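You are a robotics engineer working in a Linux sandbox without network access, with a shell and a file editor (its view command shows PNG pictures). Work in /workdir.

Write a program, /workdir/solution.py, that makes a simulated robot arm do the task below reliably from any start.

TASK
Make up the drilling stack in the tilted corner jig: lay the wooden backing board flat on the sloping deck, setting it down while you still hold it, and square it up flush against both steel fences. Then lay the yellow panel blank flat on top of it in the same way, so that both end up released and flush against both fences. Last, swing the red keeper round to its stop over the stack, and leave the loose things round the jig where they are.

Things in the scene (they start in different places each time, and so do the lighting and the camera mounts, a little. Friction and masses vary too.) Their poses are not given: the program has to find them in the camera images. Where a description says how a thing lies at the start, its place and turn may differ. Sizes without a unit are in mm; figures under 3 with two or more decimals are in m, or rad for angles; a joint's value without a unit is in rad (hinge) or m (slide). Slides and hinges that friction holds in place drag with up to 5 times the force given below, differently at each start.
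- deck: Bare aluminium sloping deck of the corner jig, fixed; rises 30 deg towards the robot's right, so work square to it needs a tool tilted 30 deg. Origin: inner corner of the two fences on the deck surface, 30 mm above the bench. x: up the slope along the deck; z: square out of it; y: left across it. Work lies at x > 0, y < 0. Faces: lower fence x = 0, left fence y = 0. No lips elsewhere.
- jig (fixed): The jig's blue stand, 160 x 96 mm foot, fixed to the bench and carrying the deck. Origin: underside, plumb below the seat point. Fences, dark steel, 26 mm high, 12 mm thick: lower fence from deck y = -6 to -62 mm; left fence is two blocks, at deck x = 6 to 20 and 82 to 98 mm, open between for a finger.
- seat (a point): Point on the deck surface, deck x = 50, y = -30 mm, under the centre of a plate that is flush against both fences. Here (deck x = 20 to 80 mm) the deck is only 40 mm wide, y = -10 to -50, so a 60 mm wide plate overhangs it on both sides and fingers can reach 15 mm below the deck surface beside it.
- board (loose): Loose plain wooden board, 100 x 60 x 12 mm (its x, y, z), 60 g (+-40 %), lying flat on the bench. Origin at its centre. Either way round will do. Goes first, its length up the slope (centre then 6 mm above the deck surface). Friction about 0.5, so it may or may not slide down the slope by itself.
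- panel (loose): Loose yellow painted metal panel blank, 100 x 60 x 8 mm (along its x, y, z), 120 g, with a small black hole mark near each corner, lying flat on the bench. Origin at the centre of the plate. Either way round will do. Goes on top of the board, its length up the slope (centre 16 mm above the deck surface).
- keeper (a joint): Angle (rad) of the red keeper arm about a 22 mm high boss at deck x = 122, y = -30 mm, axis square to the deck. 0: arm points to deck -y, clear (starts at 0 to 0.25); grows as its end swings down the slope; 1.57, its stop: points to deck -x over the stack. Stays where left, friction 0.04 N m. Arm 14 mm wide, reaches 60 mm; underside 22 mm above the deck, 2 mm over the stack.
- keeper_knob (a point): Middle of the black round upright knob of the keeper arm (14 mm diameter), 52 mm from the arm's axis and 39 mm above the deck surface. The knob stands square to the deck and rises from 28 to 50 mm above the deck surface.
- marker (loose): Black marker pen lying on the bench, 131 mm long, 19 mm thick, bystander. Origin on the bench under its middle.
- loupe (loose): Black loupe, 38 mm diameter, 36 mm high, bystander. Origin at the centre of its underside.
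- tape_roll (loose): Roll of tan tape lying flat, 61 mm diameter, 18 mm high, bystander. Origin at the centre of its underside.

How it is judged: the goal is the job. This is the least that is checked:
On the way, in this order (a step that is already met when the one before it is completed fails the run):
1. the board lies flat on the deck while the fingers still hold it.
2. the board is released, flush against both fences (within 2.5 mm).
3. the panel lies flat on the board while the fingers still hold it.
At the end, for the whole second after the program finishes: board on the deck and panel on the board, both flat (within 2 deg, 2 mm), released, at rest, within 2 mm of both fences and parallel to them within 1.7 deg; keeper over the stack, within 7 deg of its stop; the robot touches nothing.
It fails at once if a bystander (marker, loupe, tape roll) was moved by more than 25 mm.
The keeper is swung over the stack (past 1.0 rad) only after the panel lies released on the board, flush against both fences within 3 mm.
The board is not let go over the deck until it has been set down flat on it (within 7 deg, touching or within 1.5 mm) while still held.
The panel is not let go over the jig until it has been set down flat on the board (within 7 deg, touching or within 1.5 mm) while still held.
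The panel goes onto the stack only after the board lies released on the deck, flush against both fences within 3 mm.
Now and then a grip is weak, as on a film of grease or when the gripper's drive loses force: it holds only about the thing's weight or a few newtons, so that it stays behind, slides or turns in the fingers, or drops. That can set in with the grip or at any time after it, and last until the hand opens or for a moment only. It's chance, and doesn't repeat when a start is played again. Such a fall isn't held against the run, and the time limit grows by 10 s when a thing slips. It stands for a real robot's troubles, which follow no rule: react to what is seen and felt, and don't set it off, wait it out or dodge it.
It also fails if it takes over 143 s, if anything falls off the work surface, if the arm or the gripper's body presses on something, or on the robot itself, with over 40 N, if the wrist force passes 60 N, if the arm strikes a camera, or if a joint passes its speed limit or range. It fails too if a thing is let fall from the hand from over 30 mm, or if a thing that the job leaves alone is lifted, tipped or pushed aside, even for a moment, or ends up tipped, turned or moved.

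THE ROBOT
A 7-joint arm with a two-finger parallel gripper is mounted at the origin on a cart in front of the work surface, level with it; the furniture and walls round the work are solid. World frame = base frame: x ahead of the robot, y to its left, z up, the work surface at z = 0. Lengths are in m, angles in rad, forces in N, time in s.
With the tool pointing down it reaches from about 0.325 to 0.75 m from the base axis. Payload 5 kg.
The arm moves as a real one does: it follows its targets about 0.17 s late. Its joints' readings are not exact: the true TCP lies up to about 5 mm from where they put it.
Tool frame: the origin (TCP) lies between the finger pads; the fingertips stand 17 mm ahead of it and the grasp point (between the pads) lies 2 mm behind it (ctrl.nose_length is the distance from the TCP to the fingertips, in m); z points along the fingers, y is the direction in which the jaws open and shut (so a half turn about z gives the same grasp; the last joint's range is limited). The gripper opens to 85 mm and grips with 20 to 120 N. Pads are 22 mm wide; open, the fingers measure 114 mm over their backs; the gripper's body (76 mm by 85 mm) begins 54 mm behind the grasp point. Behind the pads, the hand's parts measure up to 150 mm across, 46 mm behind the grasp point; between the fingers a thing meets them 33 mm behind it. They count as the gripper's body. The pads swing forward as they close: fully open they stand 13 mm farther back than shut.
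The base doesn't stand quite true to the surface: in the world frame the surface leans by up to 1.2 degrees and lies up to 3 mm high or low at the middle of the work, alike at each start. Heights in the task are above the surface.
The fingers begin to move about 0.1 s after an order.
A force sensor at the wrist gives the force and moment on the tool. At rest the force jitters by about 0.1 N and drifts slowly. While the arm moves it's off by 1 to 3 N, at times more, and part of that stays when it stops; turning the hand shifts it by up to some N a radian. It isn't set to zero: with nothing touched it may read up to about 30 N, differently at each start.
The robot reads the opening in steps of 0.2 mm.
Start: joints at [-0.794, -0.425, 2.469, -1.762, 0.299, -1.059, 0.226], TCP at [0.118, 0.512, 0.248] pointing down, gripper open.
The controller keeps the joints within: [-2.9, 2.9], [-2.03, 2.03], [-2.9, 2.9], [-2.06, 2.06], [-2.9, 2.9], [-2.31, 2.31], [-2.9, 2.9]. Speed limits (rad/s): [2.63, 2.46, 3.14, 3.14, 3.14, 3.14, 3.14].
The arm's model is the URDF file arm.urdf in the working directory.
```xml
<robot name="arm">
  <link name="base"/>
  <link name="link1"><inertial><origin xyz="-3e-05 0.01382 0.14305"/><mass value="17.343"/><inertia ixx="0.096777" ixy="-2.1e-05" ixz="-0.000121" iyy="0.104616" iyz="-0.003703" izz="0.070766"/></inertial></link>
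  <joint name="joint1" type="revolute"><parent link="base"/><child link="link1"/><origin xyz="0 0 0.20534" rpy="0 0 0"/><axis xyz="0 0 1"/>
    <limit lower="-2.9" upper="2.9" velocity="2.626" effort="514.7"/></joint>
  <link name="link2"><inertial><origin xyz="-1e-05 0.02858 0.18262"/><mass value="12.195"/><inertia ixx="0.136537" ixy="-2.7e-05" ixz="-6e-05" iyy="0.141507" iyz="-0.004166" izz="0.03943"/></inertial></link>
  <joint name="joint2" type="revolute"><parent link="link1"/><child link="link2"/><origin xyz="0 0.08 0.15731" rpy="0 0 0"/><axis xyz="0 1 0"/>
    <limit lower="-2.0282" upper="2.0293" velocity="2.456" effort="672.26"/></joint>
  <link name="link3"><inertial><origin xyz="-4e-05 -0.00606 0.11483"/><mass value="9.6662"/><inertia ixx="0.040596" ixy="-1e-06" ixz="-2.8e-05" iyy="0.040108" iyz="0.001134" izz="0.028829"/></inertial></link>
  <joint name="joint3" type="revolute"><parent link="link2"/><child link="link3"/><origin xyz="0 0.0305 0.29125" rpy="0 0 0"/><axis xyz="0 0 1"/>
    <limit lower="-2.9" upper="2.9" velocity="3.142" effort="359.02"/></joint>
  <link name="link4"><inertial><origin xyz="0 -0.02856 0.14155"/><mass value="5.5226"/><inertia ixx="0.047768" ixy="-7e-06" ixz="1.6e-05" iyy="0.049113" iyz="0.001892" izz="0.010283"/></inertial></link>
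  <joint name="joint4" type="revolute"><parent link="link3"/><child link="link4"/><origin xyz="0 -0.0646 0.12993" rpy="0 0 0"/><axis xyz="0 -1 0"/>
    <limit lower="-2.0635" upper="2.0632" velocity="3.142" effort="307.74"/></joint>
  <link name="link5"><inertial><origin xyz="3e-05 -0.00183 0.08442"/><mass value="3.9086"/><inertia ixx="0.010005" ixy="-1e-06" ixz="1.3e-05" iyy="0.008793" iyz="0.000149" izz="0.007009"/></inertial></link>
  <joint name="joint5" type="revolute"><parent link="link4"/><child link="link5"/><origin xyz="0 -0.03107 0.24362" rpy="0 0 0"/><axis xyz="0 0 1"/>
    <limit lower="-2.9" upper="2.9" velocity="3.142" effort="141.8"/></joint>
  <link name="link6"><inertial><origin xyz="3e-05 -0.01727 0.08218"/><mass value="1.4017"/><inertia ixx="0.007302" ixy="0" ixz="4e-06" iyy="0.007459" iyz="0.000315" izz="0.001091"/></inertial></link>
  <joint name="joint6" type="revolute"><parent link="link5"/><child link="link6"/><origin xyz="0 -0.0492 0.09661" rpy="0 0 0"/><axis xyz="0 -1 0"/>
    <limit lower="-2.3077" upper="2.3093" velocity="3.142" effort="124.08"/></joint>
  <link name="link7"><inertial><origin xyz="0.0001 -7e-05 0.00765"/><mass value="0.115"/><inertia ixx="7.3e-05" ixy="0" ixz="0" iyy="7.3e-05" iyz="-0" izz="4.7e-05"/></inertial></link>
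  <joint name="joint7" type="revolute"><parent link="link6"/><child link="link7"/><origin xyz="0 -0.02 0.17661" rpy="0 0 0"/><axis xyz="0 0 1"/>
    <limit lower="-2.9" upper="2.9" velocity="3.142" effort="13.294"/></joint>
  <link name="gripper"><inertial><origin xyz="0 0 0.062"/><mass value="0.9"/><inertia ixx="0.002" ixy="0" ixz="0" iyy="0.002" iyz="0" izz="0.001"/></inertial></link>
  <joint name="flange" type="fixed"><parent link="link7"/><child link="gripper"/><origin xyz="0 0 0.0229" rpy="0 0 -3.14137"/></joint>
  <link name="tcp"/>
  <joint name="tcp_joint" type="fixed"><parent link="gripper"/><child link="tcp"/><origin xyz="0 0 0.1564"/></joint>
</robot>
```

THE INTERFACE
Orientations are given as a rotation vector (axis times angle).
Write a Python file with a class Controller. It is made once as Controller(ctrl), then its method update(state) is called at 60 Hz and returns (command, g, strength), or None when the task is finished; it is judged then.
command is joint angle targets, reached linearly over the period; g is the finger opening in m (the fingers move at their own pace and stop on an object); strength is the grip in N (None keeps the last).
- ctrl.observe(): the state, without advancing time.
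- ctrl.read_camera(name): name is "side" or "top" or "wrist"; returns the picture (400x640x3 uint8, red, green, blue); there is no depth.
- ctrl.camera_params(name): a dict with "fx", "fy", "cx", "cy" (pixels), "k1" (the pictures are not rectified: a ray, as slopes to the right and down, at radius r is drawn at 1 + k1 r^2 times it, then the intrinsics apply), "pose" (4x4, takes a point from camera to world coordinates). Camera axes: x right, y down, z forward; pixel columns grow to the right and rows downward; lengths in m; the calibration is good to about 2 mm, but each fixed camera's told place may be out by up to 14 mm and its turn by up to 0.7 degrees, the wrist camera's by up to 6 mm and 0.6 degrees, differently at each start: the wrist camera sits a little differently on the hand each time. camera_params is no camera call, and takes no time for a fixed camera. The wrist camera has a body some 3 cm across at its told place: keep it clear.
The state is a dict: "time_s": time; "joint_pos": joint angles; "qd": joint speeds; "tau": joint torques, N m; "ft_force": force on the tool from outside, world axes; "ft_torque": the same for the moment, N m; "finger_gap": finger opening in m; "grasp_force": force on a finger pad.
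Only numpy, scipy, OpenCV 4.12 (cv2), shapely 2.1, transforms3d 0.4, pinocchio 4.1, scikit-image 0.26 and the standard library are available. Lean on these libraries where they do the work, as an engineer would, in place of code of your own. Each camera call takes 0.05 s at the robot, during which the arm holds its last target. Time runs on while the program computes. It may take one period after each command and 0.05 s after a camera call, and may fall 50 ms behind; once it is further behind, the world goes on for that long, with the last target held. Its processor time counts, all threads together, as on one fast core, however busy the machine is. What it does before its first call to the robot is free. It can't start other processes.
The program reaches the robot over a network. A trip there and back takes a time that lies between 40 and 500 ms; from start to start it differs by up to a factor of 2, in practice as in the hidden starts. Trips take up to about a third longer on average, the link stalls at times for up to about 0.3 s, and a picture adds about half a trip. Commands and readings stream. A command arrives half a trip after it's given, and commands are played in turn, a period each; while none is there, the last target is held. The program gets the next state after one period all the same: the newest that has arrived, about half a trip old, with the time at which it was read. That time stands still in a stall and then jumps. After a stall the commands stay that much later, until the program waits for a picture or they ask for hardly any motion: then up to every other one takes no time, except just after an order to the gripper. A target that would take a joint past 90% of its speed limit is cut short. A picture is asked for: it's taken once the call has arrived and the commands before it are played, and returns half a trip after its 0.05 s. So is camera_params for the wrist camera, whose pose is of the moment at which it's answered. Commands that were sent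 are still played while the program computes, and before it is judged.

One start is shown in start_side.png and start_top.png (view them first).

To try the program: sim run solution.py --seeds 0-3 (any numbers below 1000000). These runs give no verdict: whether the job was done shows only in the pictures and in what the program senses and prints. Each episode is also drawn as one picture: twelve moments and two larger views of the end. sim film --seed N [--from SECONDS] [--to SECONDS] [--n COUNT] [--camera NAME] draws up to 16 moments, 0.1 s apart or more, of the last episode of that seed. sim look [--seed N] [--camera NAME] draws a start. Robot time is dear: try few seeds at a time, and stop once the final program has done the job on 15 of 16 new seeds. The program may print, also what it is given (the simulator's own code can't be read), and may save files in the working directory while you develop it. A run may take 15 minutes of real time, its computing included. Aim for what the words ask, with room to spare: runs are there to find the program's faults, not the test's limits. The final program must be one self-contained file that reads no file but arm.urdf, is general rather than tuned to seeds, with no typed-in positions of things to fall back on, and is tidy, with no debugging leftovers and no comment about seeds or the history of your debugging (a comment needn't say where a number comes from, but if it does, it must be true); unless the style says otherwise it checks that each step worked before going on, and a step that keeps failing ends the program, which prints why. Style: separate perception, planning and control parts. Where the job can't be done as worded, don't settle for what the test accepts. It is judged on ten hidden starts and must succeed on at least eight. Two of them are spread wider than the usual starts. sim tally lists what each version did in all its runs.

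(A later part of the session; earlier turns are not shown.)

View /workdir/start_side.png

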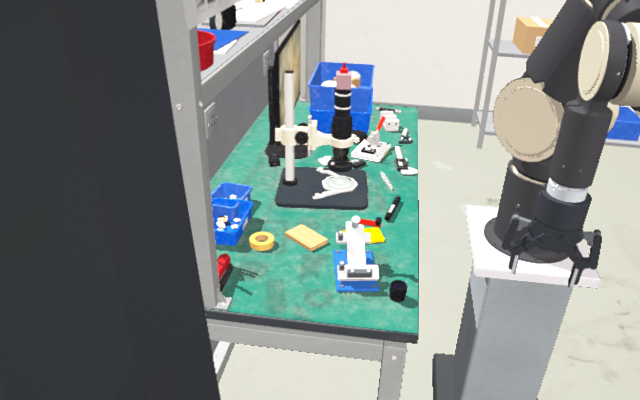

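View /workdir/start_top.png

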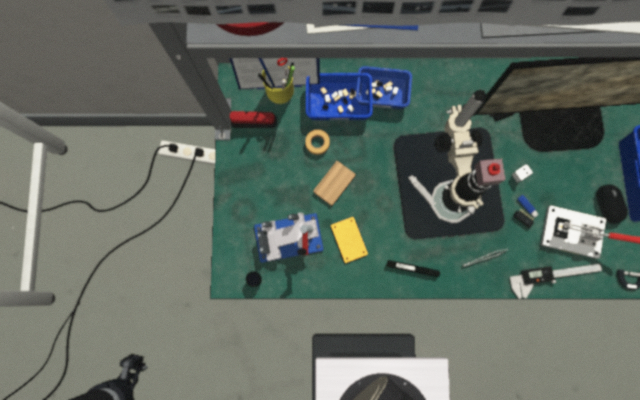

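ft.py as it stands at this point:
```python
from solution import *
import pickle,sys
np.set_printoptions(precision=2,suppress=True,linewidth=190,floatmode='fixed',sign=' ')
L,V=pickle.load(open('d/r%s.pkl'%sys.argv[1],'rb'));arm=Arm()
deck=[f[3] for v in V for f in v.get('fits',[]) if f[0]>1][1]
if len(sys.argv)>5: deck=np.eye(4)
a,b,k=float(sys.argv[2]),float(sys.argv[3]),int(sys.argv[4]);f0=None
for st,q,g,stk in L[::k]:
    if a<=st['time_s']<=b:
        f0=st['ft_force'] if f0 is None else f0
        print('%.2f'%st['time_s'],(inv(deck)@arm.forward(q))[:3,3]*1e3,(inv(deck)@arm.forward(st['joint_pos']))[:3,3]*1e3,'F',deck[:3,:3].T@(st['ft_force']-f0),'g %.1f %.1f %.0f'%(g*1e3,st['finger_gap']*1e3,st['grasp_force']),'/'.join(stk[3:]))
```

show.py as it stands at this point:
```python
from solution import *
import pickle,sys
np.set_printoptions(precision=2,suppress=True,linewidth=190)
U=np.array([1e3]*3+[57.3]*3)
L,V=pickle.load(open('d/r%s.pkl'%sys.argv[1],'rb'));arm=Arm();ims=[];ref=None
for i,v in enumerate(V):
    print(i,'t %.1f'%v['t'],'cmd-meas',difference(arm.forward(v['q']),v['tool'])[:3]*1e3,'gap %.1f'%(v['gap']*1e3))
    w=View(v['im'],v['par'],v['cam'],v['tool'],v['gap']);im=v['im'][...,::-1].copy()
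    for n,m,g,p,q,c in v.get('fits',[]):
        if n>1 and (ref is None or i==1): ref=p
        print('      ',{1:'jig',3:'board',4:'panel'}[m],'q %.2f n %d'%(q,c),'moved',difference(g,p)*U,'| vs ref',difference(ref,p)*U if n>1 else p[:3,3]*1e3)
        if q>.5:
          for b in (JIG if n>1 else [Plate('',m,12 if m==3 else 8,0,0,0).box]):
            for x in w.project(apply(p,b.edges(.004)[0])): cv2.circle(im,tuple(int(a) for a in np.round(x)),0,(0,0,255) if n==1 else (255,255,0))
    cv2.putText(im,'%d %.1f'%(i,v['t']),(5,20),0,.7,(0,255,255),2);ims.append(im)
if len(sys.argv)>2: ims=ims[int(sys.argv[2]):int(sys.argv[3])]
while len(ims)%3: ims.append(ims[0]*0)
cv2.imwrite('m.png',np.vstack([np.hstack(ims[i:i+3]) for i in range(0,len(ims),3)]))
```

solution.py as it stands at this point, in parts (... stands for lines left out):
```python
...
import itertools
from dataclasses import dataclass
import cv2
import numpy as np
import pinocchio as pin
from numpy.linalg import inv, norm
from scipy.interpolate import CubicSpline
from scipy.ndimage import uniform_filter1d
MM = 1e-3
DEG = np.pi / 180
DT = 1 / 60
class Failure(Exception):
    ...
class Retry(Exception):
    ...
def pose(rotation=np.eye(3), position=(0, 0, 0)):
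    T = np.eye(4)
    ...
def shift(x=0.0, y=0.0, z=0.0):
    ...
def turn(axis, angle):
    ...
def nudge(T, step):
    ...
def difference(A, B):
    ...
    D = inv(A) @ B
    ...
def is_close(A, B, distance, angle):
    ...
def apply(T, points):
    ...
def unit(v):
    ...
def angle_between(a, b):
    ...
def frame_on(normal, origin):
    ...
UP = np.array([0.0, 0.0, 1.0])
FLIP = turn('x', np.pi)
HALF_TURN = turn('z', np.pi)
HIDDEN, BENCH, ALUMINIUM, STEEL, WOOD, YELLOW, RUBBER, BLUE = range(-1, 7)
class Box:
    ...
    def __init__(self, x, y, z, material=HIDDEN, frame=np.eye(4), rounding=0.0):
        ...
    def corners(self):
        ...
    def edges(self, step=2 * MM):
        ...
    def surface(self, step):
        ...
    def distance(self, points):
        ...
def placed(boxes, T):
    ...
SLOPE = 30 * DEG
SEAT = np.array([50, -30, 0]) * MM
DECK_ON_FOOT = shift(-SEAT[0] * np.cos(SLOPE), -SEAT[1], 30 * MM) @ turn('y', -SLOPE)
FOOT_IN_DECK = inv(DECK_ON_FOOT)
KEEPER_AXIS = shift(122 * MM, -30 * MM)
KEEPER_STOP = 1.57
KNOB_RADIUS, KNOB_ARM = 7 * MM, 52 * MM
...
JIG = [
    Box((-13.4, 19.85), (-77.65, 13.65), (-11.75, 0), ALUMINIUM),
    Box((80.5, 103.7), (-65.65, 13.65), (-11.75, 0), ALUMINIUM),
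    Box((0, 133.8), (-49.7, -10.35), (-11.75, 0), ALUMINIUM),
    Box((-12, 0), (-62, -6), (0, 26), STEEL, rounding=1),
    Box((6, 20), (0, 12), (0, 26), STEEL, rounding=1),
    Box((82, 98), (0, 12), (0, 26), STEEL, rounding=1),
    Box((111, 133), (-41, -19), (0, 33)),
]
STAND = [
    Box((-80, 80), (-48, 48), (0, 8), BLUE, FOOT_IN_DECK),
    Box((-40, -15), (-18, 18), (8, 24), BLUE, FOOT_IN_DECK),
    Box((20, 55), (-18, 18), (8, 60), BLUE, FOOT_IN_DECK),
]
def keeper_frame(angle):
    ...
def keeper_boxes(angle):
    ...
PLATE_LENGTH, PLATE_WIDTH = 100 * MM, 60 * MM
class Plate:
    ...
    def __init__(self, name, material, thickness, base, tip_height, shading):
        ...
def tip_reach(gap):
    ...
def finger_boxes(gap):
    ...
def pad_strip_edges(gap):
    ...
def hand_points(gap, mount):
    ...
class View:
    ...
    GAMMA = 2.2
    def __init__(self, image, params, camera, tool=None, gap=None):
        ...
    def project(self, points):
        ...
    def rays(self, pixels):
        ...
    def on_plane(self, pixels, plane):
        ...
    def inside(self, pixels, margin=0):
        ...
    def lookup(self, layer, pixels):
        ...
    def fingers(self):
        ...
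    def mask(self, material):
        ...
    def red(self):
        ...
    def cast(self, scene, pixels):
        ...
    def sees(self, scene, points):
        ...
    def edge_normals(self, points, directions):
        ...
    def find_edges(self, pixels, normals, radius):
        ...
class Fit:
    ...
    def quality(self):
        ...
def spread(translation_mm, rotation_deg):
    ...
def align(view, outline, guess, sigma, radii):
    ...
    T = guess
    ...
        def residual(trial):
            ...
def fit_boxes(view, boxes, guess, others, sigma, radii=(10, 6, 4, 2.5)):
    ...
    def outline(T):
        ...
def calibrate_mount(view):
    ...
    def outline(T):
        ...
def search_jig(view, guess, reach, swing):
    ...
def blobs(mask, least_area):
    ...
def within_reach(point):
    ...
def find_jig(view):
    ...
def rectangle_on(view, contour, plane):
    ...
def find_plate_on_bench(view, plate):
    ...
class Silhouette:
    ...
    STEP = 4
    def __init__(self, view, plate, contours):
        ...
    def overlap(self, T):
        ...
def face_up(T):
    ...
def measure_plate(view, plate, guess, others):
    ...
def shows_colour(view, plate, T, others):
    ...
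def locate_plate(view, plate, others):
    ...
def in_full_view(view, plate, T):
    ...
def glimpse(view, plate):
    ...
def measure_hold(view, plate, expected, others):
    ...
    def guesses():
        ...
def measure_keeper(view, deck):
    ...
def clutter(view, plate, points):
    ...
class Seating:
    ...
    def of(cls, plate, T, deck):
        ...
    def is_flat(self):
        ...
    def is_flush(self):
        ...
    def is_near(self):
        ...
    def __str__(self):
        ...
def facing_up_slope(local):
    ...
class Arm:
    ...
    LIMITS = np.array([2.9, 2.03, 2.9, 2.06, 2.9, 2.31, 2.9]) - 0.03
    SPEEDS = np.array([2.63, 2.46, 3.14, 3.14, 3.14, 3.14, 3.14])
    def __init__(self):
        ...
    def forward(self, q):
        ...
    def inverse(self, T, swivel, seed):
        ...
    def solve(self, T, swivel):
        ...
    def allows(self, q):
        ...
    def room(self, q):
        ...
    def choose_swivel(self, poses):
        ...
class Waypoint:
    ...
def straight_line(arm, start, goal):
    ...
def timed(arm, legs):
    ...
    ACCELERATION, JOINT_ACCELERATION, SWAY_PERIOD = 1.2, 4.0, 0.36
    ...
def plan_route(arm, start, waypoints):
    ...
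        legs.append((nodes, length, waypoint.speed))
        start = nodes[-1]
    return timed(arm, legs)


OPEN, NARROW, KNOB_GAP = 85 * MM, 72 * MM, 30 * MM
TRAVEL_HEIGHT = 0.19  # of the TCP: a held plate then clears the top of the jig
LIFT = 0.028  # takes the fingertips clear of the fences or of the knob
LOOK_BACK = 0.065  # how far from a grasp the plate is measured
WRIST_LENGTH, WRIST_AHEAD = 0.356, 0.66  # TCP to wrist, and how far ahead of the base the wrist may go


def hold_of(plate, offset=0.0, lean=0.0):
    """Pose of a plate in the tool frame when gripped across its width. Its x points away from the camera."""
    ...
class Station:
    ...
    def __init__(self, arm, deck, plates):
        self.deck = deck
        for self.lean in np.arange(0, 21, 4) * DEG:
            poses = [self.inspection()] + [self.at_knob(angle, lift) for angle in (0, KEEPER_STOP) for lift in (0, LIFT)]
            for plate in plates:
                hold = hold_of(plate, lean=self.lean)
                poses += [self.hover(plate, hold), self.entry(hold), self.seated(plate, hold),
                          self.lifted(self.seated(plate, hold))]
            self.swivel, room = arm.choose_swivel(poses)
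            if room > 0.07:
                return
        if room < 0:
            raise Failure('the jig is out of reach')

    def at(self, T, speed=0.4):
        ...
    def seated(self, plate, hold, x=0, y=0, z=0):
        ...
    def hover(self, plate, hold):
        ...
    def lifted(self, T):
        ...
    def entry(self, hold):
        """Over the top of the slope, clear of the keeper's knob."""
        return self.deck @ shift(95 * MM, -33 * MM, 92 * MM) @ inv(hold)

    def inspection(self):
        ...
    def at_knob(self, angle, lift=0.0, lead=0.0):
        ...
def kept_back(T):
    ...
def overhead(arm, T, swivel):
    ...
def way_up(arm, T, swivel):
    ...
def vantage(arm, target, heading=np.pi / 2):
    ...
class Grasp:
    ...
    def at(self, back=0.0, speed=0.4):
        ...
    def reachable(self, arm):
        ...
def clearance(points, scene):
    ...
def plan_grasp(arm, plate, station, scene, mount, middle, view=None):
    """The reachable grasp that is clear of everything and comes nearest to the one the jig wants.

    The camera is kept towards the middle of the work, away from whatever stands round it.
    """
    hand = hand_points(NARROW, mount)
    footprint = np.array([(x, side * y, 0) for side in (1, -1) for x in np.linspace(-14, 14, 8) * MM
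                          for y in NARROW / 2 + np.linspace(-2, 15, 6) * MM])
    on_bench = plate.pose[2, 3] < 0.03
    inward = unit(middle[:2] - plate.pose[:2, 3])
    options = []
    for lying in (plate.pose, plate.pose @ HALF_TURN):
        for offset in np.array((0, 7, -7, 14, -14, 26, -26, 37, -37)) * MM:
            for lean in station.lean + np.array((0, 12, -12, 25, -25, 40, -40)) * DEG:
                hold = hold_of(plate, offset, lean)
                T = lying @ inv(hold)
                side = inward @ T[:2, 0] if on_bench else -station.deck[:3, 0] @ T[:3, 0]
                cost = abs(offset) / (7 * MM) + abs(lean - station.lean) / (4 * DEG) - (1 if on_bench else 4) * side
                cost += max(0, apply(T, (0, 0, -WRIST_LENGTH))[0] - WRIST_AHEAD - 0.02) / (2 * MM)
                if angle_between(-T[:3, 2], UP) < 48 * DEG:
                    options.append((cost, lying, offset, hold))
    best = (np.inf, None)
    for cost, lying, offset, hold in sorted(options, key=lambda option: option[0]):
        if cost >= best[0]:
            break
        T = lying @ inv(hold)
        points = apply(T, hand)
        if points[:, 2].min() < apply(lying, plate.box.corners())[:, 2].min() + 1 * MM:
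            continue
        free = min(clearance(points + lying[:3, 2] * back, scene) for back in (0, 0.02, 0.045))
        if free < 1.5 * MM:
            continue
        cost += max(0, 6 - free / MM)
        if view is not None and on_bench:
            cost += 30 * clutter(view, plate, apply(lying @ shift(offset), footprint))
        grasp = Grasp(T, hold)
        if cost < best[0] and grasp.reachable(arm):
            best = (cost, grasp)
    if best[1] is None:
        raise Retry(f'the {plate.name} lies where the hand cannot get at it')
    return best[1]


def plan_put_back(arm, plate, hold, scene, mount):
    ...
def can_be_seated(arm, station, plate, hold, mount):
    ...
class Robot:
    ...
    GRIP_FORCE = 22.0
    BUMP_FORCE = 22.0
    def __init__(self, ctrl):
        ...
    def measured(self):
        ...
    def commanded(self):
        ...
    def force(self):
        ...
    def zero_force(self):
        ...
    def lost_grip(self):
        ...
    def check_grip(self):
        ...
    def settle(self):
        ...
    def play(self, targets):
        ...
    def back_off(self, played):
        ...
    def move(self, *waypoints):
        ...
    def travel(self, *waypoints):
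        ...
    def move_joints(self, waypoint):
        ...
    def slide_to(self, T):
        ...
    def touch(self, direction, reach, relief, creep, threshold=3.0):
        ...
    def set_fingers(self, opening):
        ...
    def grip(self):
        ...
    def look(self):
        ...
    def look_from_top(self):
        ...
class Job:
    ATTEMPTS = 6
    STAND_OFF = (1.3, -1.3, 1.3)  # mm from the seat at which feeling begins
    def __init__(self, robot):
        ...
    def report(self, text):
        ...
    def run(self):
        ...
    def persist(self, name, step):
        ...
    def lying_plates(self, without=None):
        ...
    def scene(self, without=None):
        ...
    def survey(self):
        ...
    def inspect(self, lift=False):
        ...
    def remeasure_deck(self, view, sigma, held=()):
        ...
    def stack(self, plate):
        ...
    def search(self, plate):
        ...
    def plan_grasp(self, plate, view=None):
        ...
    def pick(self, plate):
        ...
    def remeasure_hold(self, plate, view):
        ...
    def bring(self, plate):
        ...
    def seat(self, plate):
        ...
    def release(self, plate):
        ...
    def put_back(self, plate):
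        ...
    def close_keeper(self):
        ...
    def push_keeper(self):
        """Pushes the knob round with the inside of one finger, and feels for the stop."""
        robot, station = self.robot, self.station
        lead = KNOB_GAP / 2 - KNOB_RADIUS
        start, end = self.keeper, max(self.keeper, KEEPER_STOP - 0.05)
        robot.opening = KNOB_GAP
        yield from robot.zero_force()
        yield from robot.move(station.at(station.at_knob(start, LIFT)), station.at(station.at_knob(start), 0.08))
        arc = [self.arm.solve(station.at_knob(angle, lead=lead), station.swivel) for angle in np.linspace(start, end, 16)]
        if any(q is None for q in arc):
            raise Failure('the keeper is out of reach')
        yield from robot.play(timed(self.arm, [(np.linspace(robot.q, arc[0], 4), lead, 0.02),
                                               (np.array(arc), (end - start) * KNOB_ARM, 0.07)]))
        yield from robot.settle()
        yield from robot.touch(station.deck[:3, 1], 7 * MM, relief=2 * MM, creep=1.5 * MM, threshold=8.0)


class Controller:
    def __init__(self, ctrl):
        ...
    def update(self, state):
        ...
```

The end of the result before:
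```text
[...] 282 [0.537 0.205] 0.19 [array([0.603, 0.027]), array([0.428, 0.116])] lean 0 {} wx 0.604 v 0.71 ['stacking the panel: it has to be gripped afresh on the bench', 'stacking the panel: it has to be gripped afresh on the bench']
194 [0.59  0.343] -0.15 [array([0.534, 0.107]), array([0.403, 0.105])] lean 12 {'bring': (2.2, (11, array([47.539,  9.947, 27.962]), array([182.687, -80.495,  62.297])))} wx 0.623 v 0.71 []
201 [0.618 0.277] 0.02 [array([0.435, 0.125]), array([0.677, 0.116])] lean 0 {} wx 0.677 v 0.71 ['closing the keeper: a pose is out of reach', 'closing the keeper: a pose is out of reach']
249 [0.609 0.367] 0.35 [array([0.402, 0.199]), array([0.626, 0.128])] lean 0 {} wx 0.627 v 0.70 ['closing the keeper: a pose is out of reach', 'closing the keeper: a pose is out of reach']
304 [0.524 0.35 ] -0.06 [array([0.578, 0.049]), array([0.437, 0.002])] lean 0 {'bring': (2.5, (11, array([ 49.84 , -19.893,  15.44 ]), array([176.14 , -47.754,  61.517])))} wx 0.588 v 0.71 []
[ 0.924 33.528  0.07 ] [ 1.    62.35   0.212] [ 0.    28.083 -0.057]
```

```bash
cd /workdir; python - <<'E'
s=open('solution.py').read()
def rep(a,b):
    global s
    assert s.count(a)==1,(s.count(a),a); s=s.replace(a,b)
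rep("self.at_knob(angle, lift) for angle in (0, KEEPER_STOP) for lift in (0, LIFT)]","self.at_knob(0), self.at_knob(0, LIFT), self.at_knob(KEEPER_STOP, LIFT, KNOB_PLAY)]")
rep("[self.inspection()] + [self.at_knob(0)","[self.inspection(), self.at_knob(0)")
rep("LIFT = 0.028","KNOB_PLAY = KNOB_GAP / 2 - KNOB_RADIUS\nLIFT = 0.028")
rep("        lead = KNOB_GAP / 2 - KNOB_RADIUS\n","")
rep("lead=lead), station.swivel) for","lead=KNOB_PLAY), station.swivel)\n               for")
rep("arc[0], 4), lead, 0.02)","arc[0], 4), KNOB_PLAY, 0.02)")
rep("room > 0.07","room > 0.09")
rep('''"""Over the top of the slope, clear of the keeper's knob."""
        return self.deck @ shift(95 * MM, -33 * MM, 92 * MM) @ inv(hold)''','''"""Over the top of the slope, with the plate still nearly level so that it clears the keeper's knob."""
        return self.deck @ shift(97 * MM, -33 * MM, 115 * MM) @ turn('y', 20 * DEG - self.lean) @ inv(hold)''')
rep("""        grasp = Grasp(T, hold)
        if cost < best[0] and""","""        if cost < best[0] and not can_be_seated(arm, station, plate, hold, mount):
            cost += 15
        grasp = Grasp(T, hold)
        if cost < best[0] and""")
open('solution.py','w').write(s)
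E
OMP_NUM_THREADS=1 python off.py "[82,13,50,66,133,23,74,118,153,158,282,271,191,192,194,249,304]+list(range(320,600))"
```

```text
74 [0.597 0.274] 0.16 [array([0.591, 0.13 ]), array([0.391, 0.172])] lean 0 {'pick': (3.5, (2, array([-19.   ,  69.   , -45.314]), array([169.417, -72.41 , -76.368]))), 'bring': (3.2, (2, array([-19.  ,  63.  , -47.89]), array([165.262, -72.062, -84.414])))} wx 0.603 v 0.71 []
517 [0.572 0.248] -0.17 [array([0.434, 0.23 ]), array([0.473, 0.049])] lean 0 {'pick': (2.8, (10, array([-19.  , -69.  , -61.72]), array([  99.574, -166.396,  -23.677])))} wx 0.613 v 0.71 []
598 [0.616 0.365] -0.15 [array([0.415, 0.05 ]), array([0.644, 0.095])] lean None {} wx 0.612 v 0.70 ['giving up: the jig is out of reach']
542 [0.616 0.349] -0.34 [array([0.399, 0.123]), array([0.599, 0.154])] lean None {} wx 0.608 v 0.71 ['giving up: the jig is out of reach']
[ 0.993 31.498  0.077] [ 1.    38.017  0.419] [ 0.     2.267 -0.038]
```

```bash
cd /workdir; cat solution.py wrap.py > dev.py; sim run dev.py --seeds 6-11 | grep -v "touch True\|drawn"
```

```text
seed 6: ran (71.84 s, 1.54 s of it while the program computed)
  peaks (forces smoothed over 0.04 s; joint_speed as a share of its limit): {'wrist_N': 22.76, 'joint_speed': 0.7}
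  printed:
       mount [-2.07 -0.64  5.74  0.01  0.12  0.21]
          grip 15.7 s gap 59.5 [-4.07  0.19 22.55] hold [-0.   0.   8.4]
          hold [-0.83  0.02  0.37  0.11  0.21  0.04] 0.99 80
          touch False 4.03 mm 3.8 s [0.76 0.28 2.71]
          touch False 4.01 mm 3.1 s [ 2.23 -0.01  0.34]
          hold [0.03 0.04 3.15 0.02 0.73 0.31] 1.00 50
      31.6 s  board set down: gaps -3.3 and 0.2 mm, height -0.5 mm, tilt 0.7 deg, skew 0.3 deg
      34.7 s  board released: gaps 0.1 and 0.1 mm, height -0.5 mm, tilt 0.5 deg, skew -0.1 deg
          grip 41.7 s gap 59.3 [-2.05  1.28 15.  ] hold [-0.   0.   9.6]
          hold [-1.37  0.04 -0.14  0.04 -0.51  0.03] 1.00 81
          hold [ 0.02  0.   -0.15 -0.01  0.68  0.21] 1.00 50
      55.9 s  panel set down: gaps -0.1 and 0.1 mm, height -0.1 mm, tilt 0.7 deg, skew 0.2 deg
      59.1 s  panel released: gaps 0.1 and 0.1 mm, height -0.3 mm, tilt 0.3 deg, skew 0.0 deg
      70.3 s  keeper at 90 deg
      70.3 s  done
       log 2815 lean 0.0 swivel -2.220446049250313e-16 jig [0.47 0.3  0.03]
seed 7: ran (68.73 s, 1.68 s of it while the program computed)
  peaks (forces smoothed over 0.04 s; joint_speed as a share of its limit): {'wrist_N': 28.63, 'joint_speed': 0.7}
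  printed:
       mount [ 1.9   0.37  3.12  0.09 -0.05  0.27]
          grip 15.9 s gap 59.5 [-3.53 -0.9  28.35] hold [-0.   0.   8.4]
          hold [-1.21 -0.08 -1.33  0.03 -1.24  0.09] 0.97 79
          hold [ 0.02  0.02 -0.12  0.01  0.19  0.07] 1.00 45
      29.3 s  board set down: gaps -0.3 and 0.2 mm, height 0.3 mm, tilt 0.2 deg, skew 0.1 deg
      32.2 s  board released: gaps 0.1 and 0.2 mm, height 0.1 mm, tilt 0.3 deg, skew -0.0 deg
          grip 39.3 s gap 59.3 [-3.06  3.82 18.55] hold [-0.   0.   9.6]
          hold [-0.8  -0.04 -0.08  0.04  0.14  0.04] 1.00 75
          hold [ 0.01  0.02  0.02 -0.01  0.13  0.05] 0.96 47
      52.7 s  panel set down: gaps -0.2 and 0.1 mm, height 0.6 mm, tilt 0.1 deg, skew 0.0 deg
      56.0 s  panel released: gaps 0.1 and 0.2 mm, height 0.1 mm, tilt 0.1 deg, skew -0.1 deg
      67.2 s  keeper at 90 deg
      67.2 s  done
       log 1591 lean 0.0 swivel -2.220446049250313e-16 jig [0.46 0.35 0.03]
seed 8: ran (71.13 s, 1.62 s of it while the program computed)
  peaks (forces smoothed over 0.04 s; joint_speed as a share of its limit): {'wrist_N': 24.39, 'joint_speed': 0.7}
  printed:
       mount [ 2.38 -1.09  2.62  0.06 -0.15 -0.17]
          grip 16.7 s gap 59.5 [-2.76  2.86 22.74] hold [-0.   0.   8.4]
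          hold [-0.45  0.06 -0.17  0.02  0.36  0.05] 0.99 76
          hold [-0.   -0.02 -0.02 -0.    0.55  0.24] 1.00 39
      30.4 s  board set down: gaps 0.1 and 0.3 mm, height -0.1 mm, tilt 0.5 deg, skew 0.2 deg
      34.0 s  board released: gaps 0.1 and 0.2 mm, height -0.4 mm, tilt 0.3 deg, skew 0.0 deg
          grip 41.0 s gap 59.3 [-1.   -0.58  7.38] hold [-0.   0.   9.6]
          hold [-0.74  0.1  -0.34  0.02  0.17  0.02] 1.00 74
          hold [-0.02 -0.05  0.02 -0.01  0.12  0.13] 1.00 47
      54.8 s  panel set down: gaps -0.1 and 0.1 mm, height 0.1 mm, tilt 0.1 deg, skew 0.1 deg
      58.1 s  panel released: gaps 0.1 and 0.1 mm, height -0.1 mm, tilt 0.4 deg, skew 0.1 deg
      69.5 s  keeper at 90 deg
      69.5 s  done
       log 103 lean 0.0 swivel -2.220446049250313e-16 jig [0.44 0.34 0.03]
seed 9: ran (71.57 s, 1.57 s of it while the program computed)
  peaks (forces smoothed over 0.04 s; joint_speed as a share of its limit): {'wrist_N': 20.2, 'joint_speed': 0.69}
  printed:
       mount [-2.52 -0.18  3.5  -0.17 -0.03 -0.16]
          grip 15.9 s gap 59.5 [-3.84  3.25 17.83] hold [-0.   0.   8.4]
          hold [-0.09  0.   -0.11  0.15  1.08  0.22] 0.99 82
          hold [-0.15  0.09 -0.31 -0.    1.13  0.37] 1.00 42
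      29.8 s  board set down: gaps 0.1 and 0.2 mm, height -0.6 mm, tilt 1.1 deg, skew 0.4 deg
      33.2 s  board released: gaps 0.2 and -0.0 mm, height -0.5 mm, tilt 0.3 deg, skew 0.1 deg
          grip 40.4 s gap 59.3 [-3.76  1.58 18.45] hold [-0.   0.   9.6]
          hold [-0.82 -0.01 -0.22  0.15 -0.35  0.04] 1.00 80
          hold [ 0.06  0.06 -0.22 -0.01  0.48  0.3 ] 1.00 46
      55.0 s  panel set down: gaps 0.1 and 0.1 mm, height -0.1 mm, tilt 0.5 deg, skew 0.3 deg
      58.4 s  panel released: gaps 0.3 and 0.0 mm, height -0.4 mm, tilt 0.4 deg, skew 0.1 deg
      70.0 s  keeper at 90 deg
      70.0 s  done
       log 2932 lean 0.0 swivel -2.220446049250313e-16 jig [0.6  0.24 0.03]
seed 10: ran (70.21 s, 1.68 s of it while the program computed)
  peaks (forces smoothed over 0.04 s; joint_speed as a share of its limit): {'wrist_N': 53.54, 'joint_speed': 0.7}
  printed:
       mount [ 3.22 -1.83 -2.16  0.01  0.21  0.15]
          grip 17.1 s gap 59.5 [-5.58  2.36 24.  ] hold [0.27 0.   9.95]
          hold [-0.34 -0.05 -0.02  0.03  0.78  0.21] 0.95 73
          hold [ 0.04 -0.1   0.15  0.    0.51  0.03] 1.00 52
      30.4 s  board set down: gaps -0.1 and 0.1 mm, height -0.1 mm, tilt 0.5 deg, skew 0.1 deg
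      34.0 s  board released: gaps 0.1 and 0.1 mm, height -0.3 mm, tilt 0.4 deg, skew 0.1 deg
          grip 41.4 s gap 61.4 [-18.17  22.56  44.9 ] hold [ 0.11  0.   11.14]
          hold [-0.19 -0.04  1.59 -0.02  3.95  0.15] 0.94 71
          hold [ 0.06 -0.12  0.2  -0.    0.19 -0.01] 1.00 46
      53.6 s  panel set down: gaps 0.1 and 0.2 mm, height 0.2 mm, tilt 0.2 deg, skew 0.0 deg
      57.4 s  panel released: gaps 0.2 and 0.2 mm, height -0.1 mm, tilt 0.5 deg, skew 0.1 deg
      68.6 s  keeper at 90 deg
      68.6 s  done
       log 2083 lean 8.000589291142006 swivel 0.9999999999999996 jig [0.6  0.36 0.03]
seed 11: ran (70.86 s, 1.54 s of it while the program computed)
  peaks (forces smoothed over 0.04 s; joint_speed as a share of its limit): {'wrist_N': 20.62, 'joint_speed': 0.7}
  printed:
       mount [-1.01 -3.5  -1.06 -0.02 -0.3  -0.15]
          grip 16.2 s gap 59.5 [-2.33  2.32 20.72] hold [-0.   0.   8.4]
          hold [-0.6   0.19 -0.09 -0.09  0.56  0.09] 0.96 90
          hold [-0.   -0.05 -0.15 -0.    0.15 -0.03] 1.00 49
      29.3 s  board set down: gaps -0.2 and 0.1 mm, height -0.3 mm, tilt 0.1 deg, skew -0.0 deg
      32.9 s  board released: gaps 0.2 and -0.1 mm, height -0.8 mm, tilt 0.6 deg, skew -0.1 deg
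          grip 40.1 s gap 59.3 [-5.47  0.61 11.18] hold [-0.   0.   9.6]
          hold [-1.6   0.16 -0.04 -0.06 -0.92 -0.08] 0.96 80
          hold [ 0.05 -0.06  0.1   0.   -0.35 -0.15] 1.00 41
      54.7 s  panel set down: gaps -0.1 and 0.0 mm, height 0.2 mm, tilt 0.4 deg, skew -0.2 deg
      57.9 s  panel released: gaps 0.3 and -0.1 mm, height -0.5 mm, tilt 0.4 deg, skew -0.0 deg
      69.3 s  keeper at 90 deg
      69.3 s  done
       log 4498 lean 0.0 swivel -2.220446049250313e-16 jig [0.54 0.27 0.03]
6 run
```

```bash
cd /workdir; python ft.py 2083 39.4 42.6 4 w; python show.py 2083 5 9 | tail -16; sim film --seed 10 --from 40 --to 42.2 --n 4 --camera wrist
```

View /workdir/m.png

```text
39.47 [ 548.43   15.04   21.61] [ 548.44   17.26   52.88] F [ 0.00  0.00  0.00] g 72.0 72.1 0 pick/move/play
39.52 [ 548.25   14.96   18.99] [ 547.30   16.30   44.95] F [-0.40 -0.16  0.11] g 72.0 72.1 0 pick/move/play
39.59 [ 548.11   14.90   16.98] [ 546.22   15.47   37.79] F [-0.76  0.09 -0.79] g 72.0 72.1 0 pick/move/play
39.65 [ 548.02   14.86   15.63] [ 545.78   15.01   33.89] F [-0.57  0.29 -1.21] g 72.0 72.1 0 pick/move/play
39.73 [ 547.97   14.84   14.83] [ 546.41   14.81   31.87] F [-0.42 -0.11 -1.03] g 72.0 72.1 0 pick/move/play
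39.79 [ 547.94   14.83   14.45] [ 548.12   14.96   31.84] F [-0.08  0.42 -0.49] g 72.0 72.1 0 pick/move/play
39.86 [ 547.93   14.82   14.33] [ 550.13   15.20   31.70] F [-0.67  0.60 -0.25] g 72.0 72.1 0 pick/move/play
39.92 [ 547.93   14.82   14.31] [ 551.33   15.35   30.56] F [-0.02  0.64  0.51] g 72.0 72.1 0 pick/move/play
40.00 [ 547.93   14.82   14.31] [ 550.87   15.28   26.92] F [-0.34  0.49 -0.21] g 72.0 72.1 0 pick/settle
40.06 [ 547.93   14.82   14.31] [ 549.86   15.15   23.57] F [-0.01  0.01 -0.18] g 72.0 72.1 0 pick/settle
40.12 [ 547.93   14.82   14.31] [ 548.66   14.98   19.78] F [ 0.25  0.25  0.02] g 72.0 72.1 0 pick/settle
40.20 [ 547.93   14.82   14.31] [ 547.62   14.84   16.42] F [-0.56 -0.02 -0.36] g 72.0 72.1 0 pick/settle
40.26 [ 547.93   14.82   14.31] [ 547.23   14.79   14.81] F [-0.40  0.29 -0.39] g 72.0 72.1 0 pick/settle
40.33 [ 547.93   14.82   14.31] [ 547.25   14.79   14.06] F [ 0.09  0.47 -0.39] g 72.0 72.1 0 pick/settle
40.38 [ 547.93   14.82   14.31] [ 547.53   14.83   14.07] F [-0.13  0.14 -0.36] g 72.0 72.1 0 pick/settle
40.45 [ 547.93   14.82   14.31] [ 547.83   14.87   14.26] F [-0.23  0.13 -0.43] g 72.0 72.1 0 pick/settle
40.52 [ 547.93   14.82   14.31] [ 548.05   14.90   14.52] F [ 0.03 -0.10 -0.28] g 45.0 72.1 0 pick/_g/grip/set_fingers
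40.59 [ 547.93   14.82   14.31] [ 548.16   14.92   14.66] F [-0.05  0.26 -0.09] g 45.0 72.1 0 pick/_g/grip/set_fingers
40.66 [ 547.93   14.82   14.31] [ 548.18   14.92   14.68] F [-0.08  0.20 -0.18] g 45.0 72.1 0 pick/_g/grip/set_fingers
40.71 [ 547.93   14.82   14.31] [ 548.17   14.92   14.67] F [-0.13  0.24 -0.08] g 45.0 72.1 0 pick/_g/grip/set_fingers
40.80 [ 547.93   14.82   14.31] [ 548.16   14.92   14.67] F [-0.18  0.28 -0.09] g 45.0 72.1 0 pick/_g/grip/set_fingers
40.84 [ 547.93   14.82   14.31] [ 548.16   14.92   14.67] F [-0.21  0.32 -0.13] g 45.0 72.1 0 pick/_g/grip/set_fingers
40.91 [ 547.93   14.82   14.31] [ 548.16   14.92   14.67] F [-0.23  0.25 -0.12] g 45.0 72.1 0 pick/_g/grip/set_fingers
40.99 [ 547.93   14.82   14.31] [ 548.16   14.92   14.66] F [-0.23  0.23 -0.13] g 45.0 72.1 0 pick/_g/grip/set_fingers
41.04 [ 547.93   14.82   14.31] [ 548.16   14.92   14.66] F [-0.30  0.26 -0.29] g 45.0 67.4 0 pick/_g/grip/set_fingers
41.11 [ 547.93   14.82   14.31] [ 548.18   15.52   14.69] F [-13.04  23.35  43.34] g 45.0 62.8 22 pick/_g/grip/set_fingers
41.19 [ 547.93   14.82   14.31] [ 548.20   16.03   14.86] F [-17.41  21.28  46.55] g 45.0 61.9 24 pick/_g/grip/set_fingers
41.26 [ 547.93   14.82   14.31] [ 548.20   16.17   14.98] F [-18.45  23.10  44.53] g 45.0 61.4 22 pick/_g/grip/set_fingers
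41.33 [ 547.93   14.82   14.31] [ 548.20   16.22   15.00] F [-18.50  23.09  44.29] g 45.0 61.4 22 pick/_g/grip/set_fingers
41.39 [ 547.93   14.82   14.33] [ 548.20   16.22   15.01] F [-18.54  23.01  44.28] g 45.0 61.4 22 bring/travel/move/play
41.46 [ 547.93   14.82   14.68] [ 548.19   16.22   15.00] F [-18.52  23.02  44.23] g 45.0 61.4 22 bring/travel/move/play
41.52 [ 547.94   14.82   16.09] [ 548.20   16.22   15.00] F [-18.49  23.06  44.29] g 45.0 61.4 22 bring/travel/move/play
41.59 [ 547.98   14.82   19.54] [ 548.20   16.22   15.00] F [-18.55  23.02  44.32] g 45.0 61.4 22 bring/travel/move/play
41.65 [ 548.09   14.83   25.98] [ 548.20   16.22   15.00] F [-18.56  23.04  44.34] g 45.0 61.4 22 bring/travel/move/play
41.73 [ 548.30   14.84   36.23] [ 548.20   16.22   15.01] F [-18.52  23.07  44.27] g 45.0 61.4 22 bring/travel/move/play
41.79 [ 548.58   14.86   50.60] [ 548.20   16.22   15.01] F [-18.50  23.07  44.31] g 45.0 61.4 22 bring/travel/move/play
41.86 [ 548.86   14.88   68.62] [ 548.19   16.22   15.00] F [-18.59  23.02  44.27] g 45.0 61.4 22 bring/travel/move/play
41.92 [ 549.05   14.90   89.17] [ 548.19   16.22   15.01] F [-17.98  23.04  44.07] g 45.0 61.4 22 bring/travel/move/play
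41.98 [ 549.08   14.91  110.75] [ 548.14   16.25   15.12] F [-15.43  26.09  39.68] g 45.0 61.1 20 bring/travel/move/play
42.05 [ 548.94   14.94  131.67] [ 548.06   16.50   15.69] F [-4.67 17.90 21.28] g 45.0 59.5 22 bring/travel/move/play
42.11 [ 548.69   15.22  150.35] [ 547.73   16.11   16.95] F [ 0.32  0.50 -1.72] g 45.0 59.2 24 bring/travel/move/play
42.19 [ 548.45   16.17  165.54] [ 546.30   15.23   20.54] F [-0.33  0.55 -2.39] g 45.0 59.2 24 bring/travel/move/play
42.27 [ 548.34   18.35  176.60] [ 545.31   14.67   27.24] F [-0.26  0.35 -2.57] g 45.0 59.2 24 bring/travel/move/play
42.31 [ 548.44   22.38  183.69] [ 545.18   14.48   33.24] F [-0.39  0.01 -3.08] g 45.0 59.2 24 bring/travel/move/play
42.40 [ 548.79   28.94  187.53] [ 545.78   14.37   52.52] F [-1.33  0.15 -2.29] g 45.0 59.2 24 bring/travel/move/play
42.45 [ 549.36   38.54  189.08] [ 546.47   14.41   66.26] F [-0.38 -0.02 -2.28] g 45.0 59.2 24 bring/travel/move/play
42.52 [ 550.16   51.44  189.32] [ 547.72   14.54   87.20] F [-0.84  0.53 -1.42] g 45.0 59.2 24 bring/travel/move/play
42.55 [ 551.17   67.62  189.09] [ 548.40   14.62   98.34] F [-0.42 -0.14 -1.25] g 45.0 59.2 24 bring/travel/move/play
       board q 1.00 n 52 moved [ 0.04 -0.1   0.15  0.    0.51  0.03] | vs ref [568.63 323.16  60.4 ]
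5 t 34.0 cmd-meas [ 0.21 -0.1  -0.35] gap 85.0
       jig q 0.97 n 220 moved [ 0.06  0.04  0.03 -0.01 -0.01 -0.01] | vs ref [-0.02 -0.03 -0.07 -0.02  0.   -0.01]
       board q 0.98 n 141 moved [ 0.11 -0.08 -0.26  0.04  0.43  0.07] | vs ref [568.57 322.84  60.48]
6 t 38.3 cmd-meas [-0.07 -0.03  0.1 ] gap 72.1
       panel q 0.78 n 156 moved [-0.19 -6.83 -2.27 -1.2   3.91  0.52] | vs ref [548.85  14.71   3.21]
7 t 46.2 cmd-meas [ 0.12 -0.17  0.47] gap 59.2
       panel q 0.94 n 71 moved [-0.19 -0.04  1.59 -0.02  3.95  0.15] | vs ref [566.24 337.68  94.21]
       jig q 0.98 n 112 moved [-0.07 -0.04  0.03 -0.01  0.   -0.01] | vs ref [-0.09 -0.07 -0.04 -0.03  0.   -0.02]
8 t 53.6 cmd-meas [ 0.01 -0.05  0.32] gap 59.2
       panel q 1.00 n 46 moved [ 0.06 -0.12  0.2  -0.    0.19 -0.01] | vs ref [569.03 328.23  69.5 ]
9 t 57.4 cmd-meas [-0.01  0.01 -0.04] gap 85.0
       jig q 0.98 n 198 moved [ 0.03  0.05  0.14  0.08  0.03 -0.02] | vs ref [-0.06 -0.03  0.09  0.05  0.04 -0.03]
       panel q 0.99 n 149 moved [ 0.15 -0.1  -0.14 -0.53  0.12  0.07] | vs ref [569.13 327.97  69.3 ]
10 t 68.6 cmd-meas [ 0.1  -0.07 -0.12] gap 85.0
       jig q 0.98 n 198 moved [ 0.2   0.17 -0.17  0.   -0.11 -0.01] | vs ref [ 0.14  0.15 -0.08  0.05 -0.07 -0.05]
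picture: /workdir/pics/part_2_10.png
```

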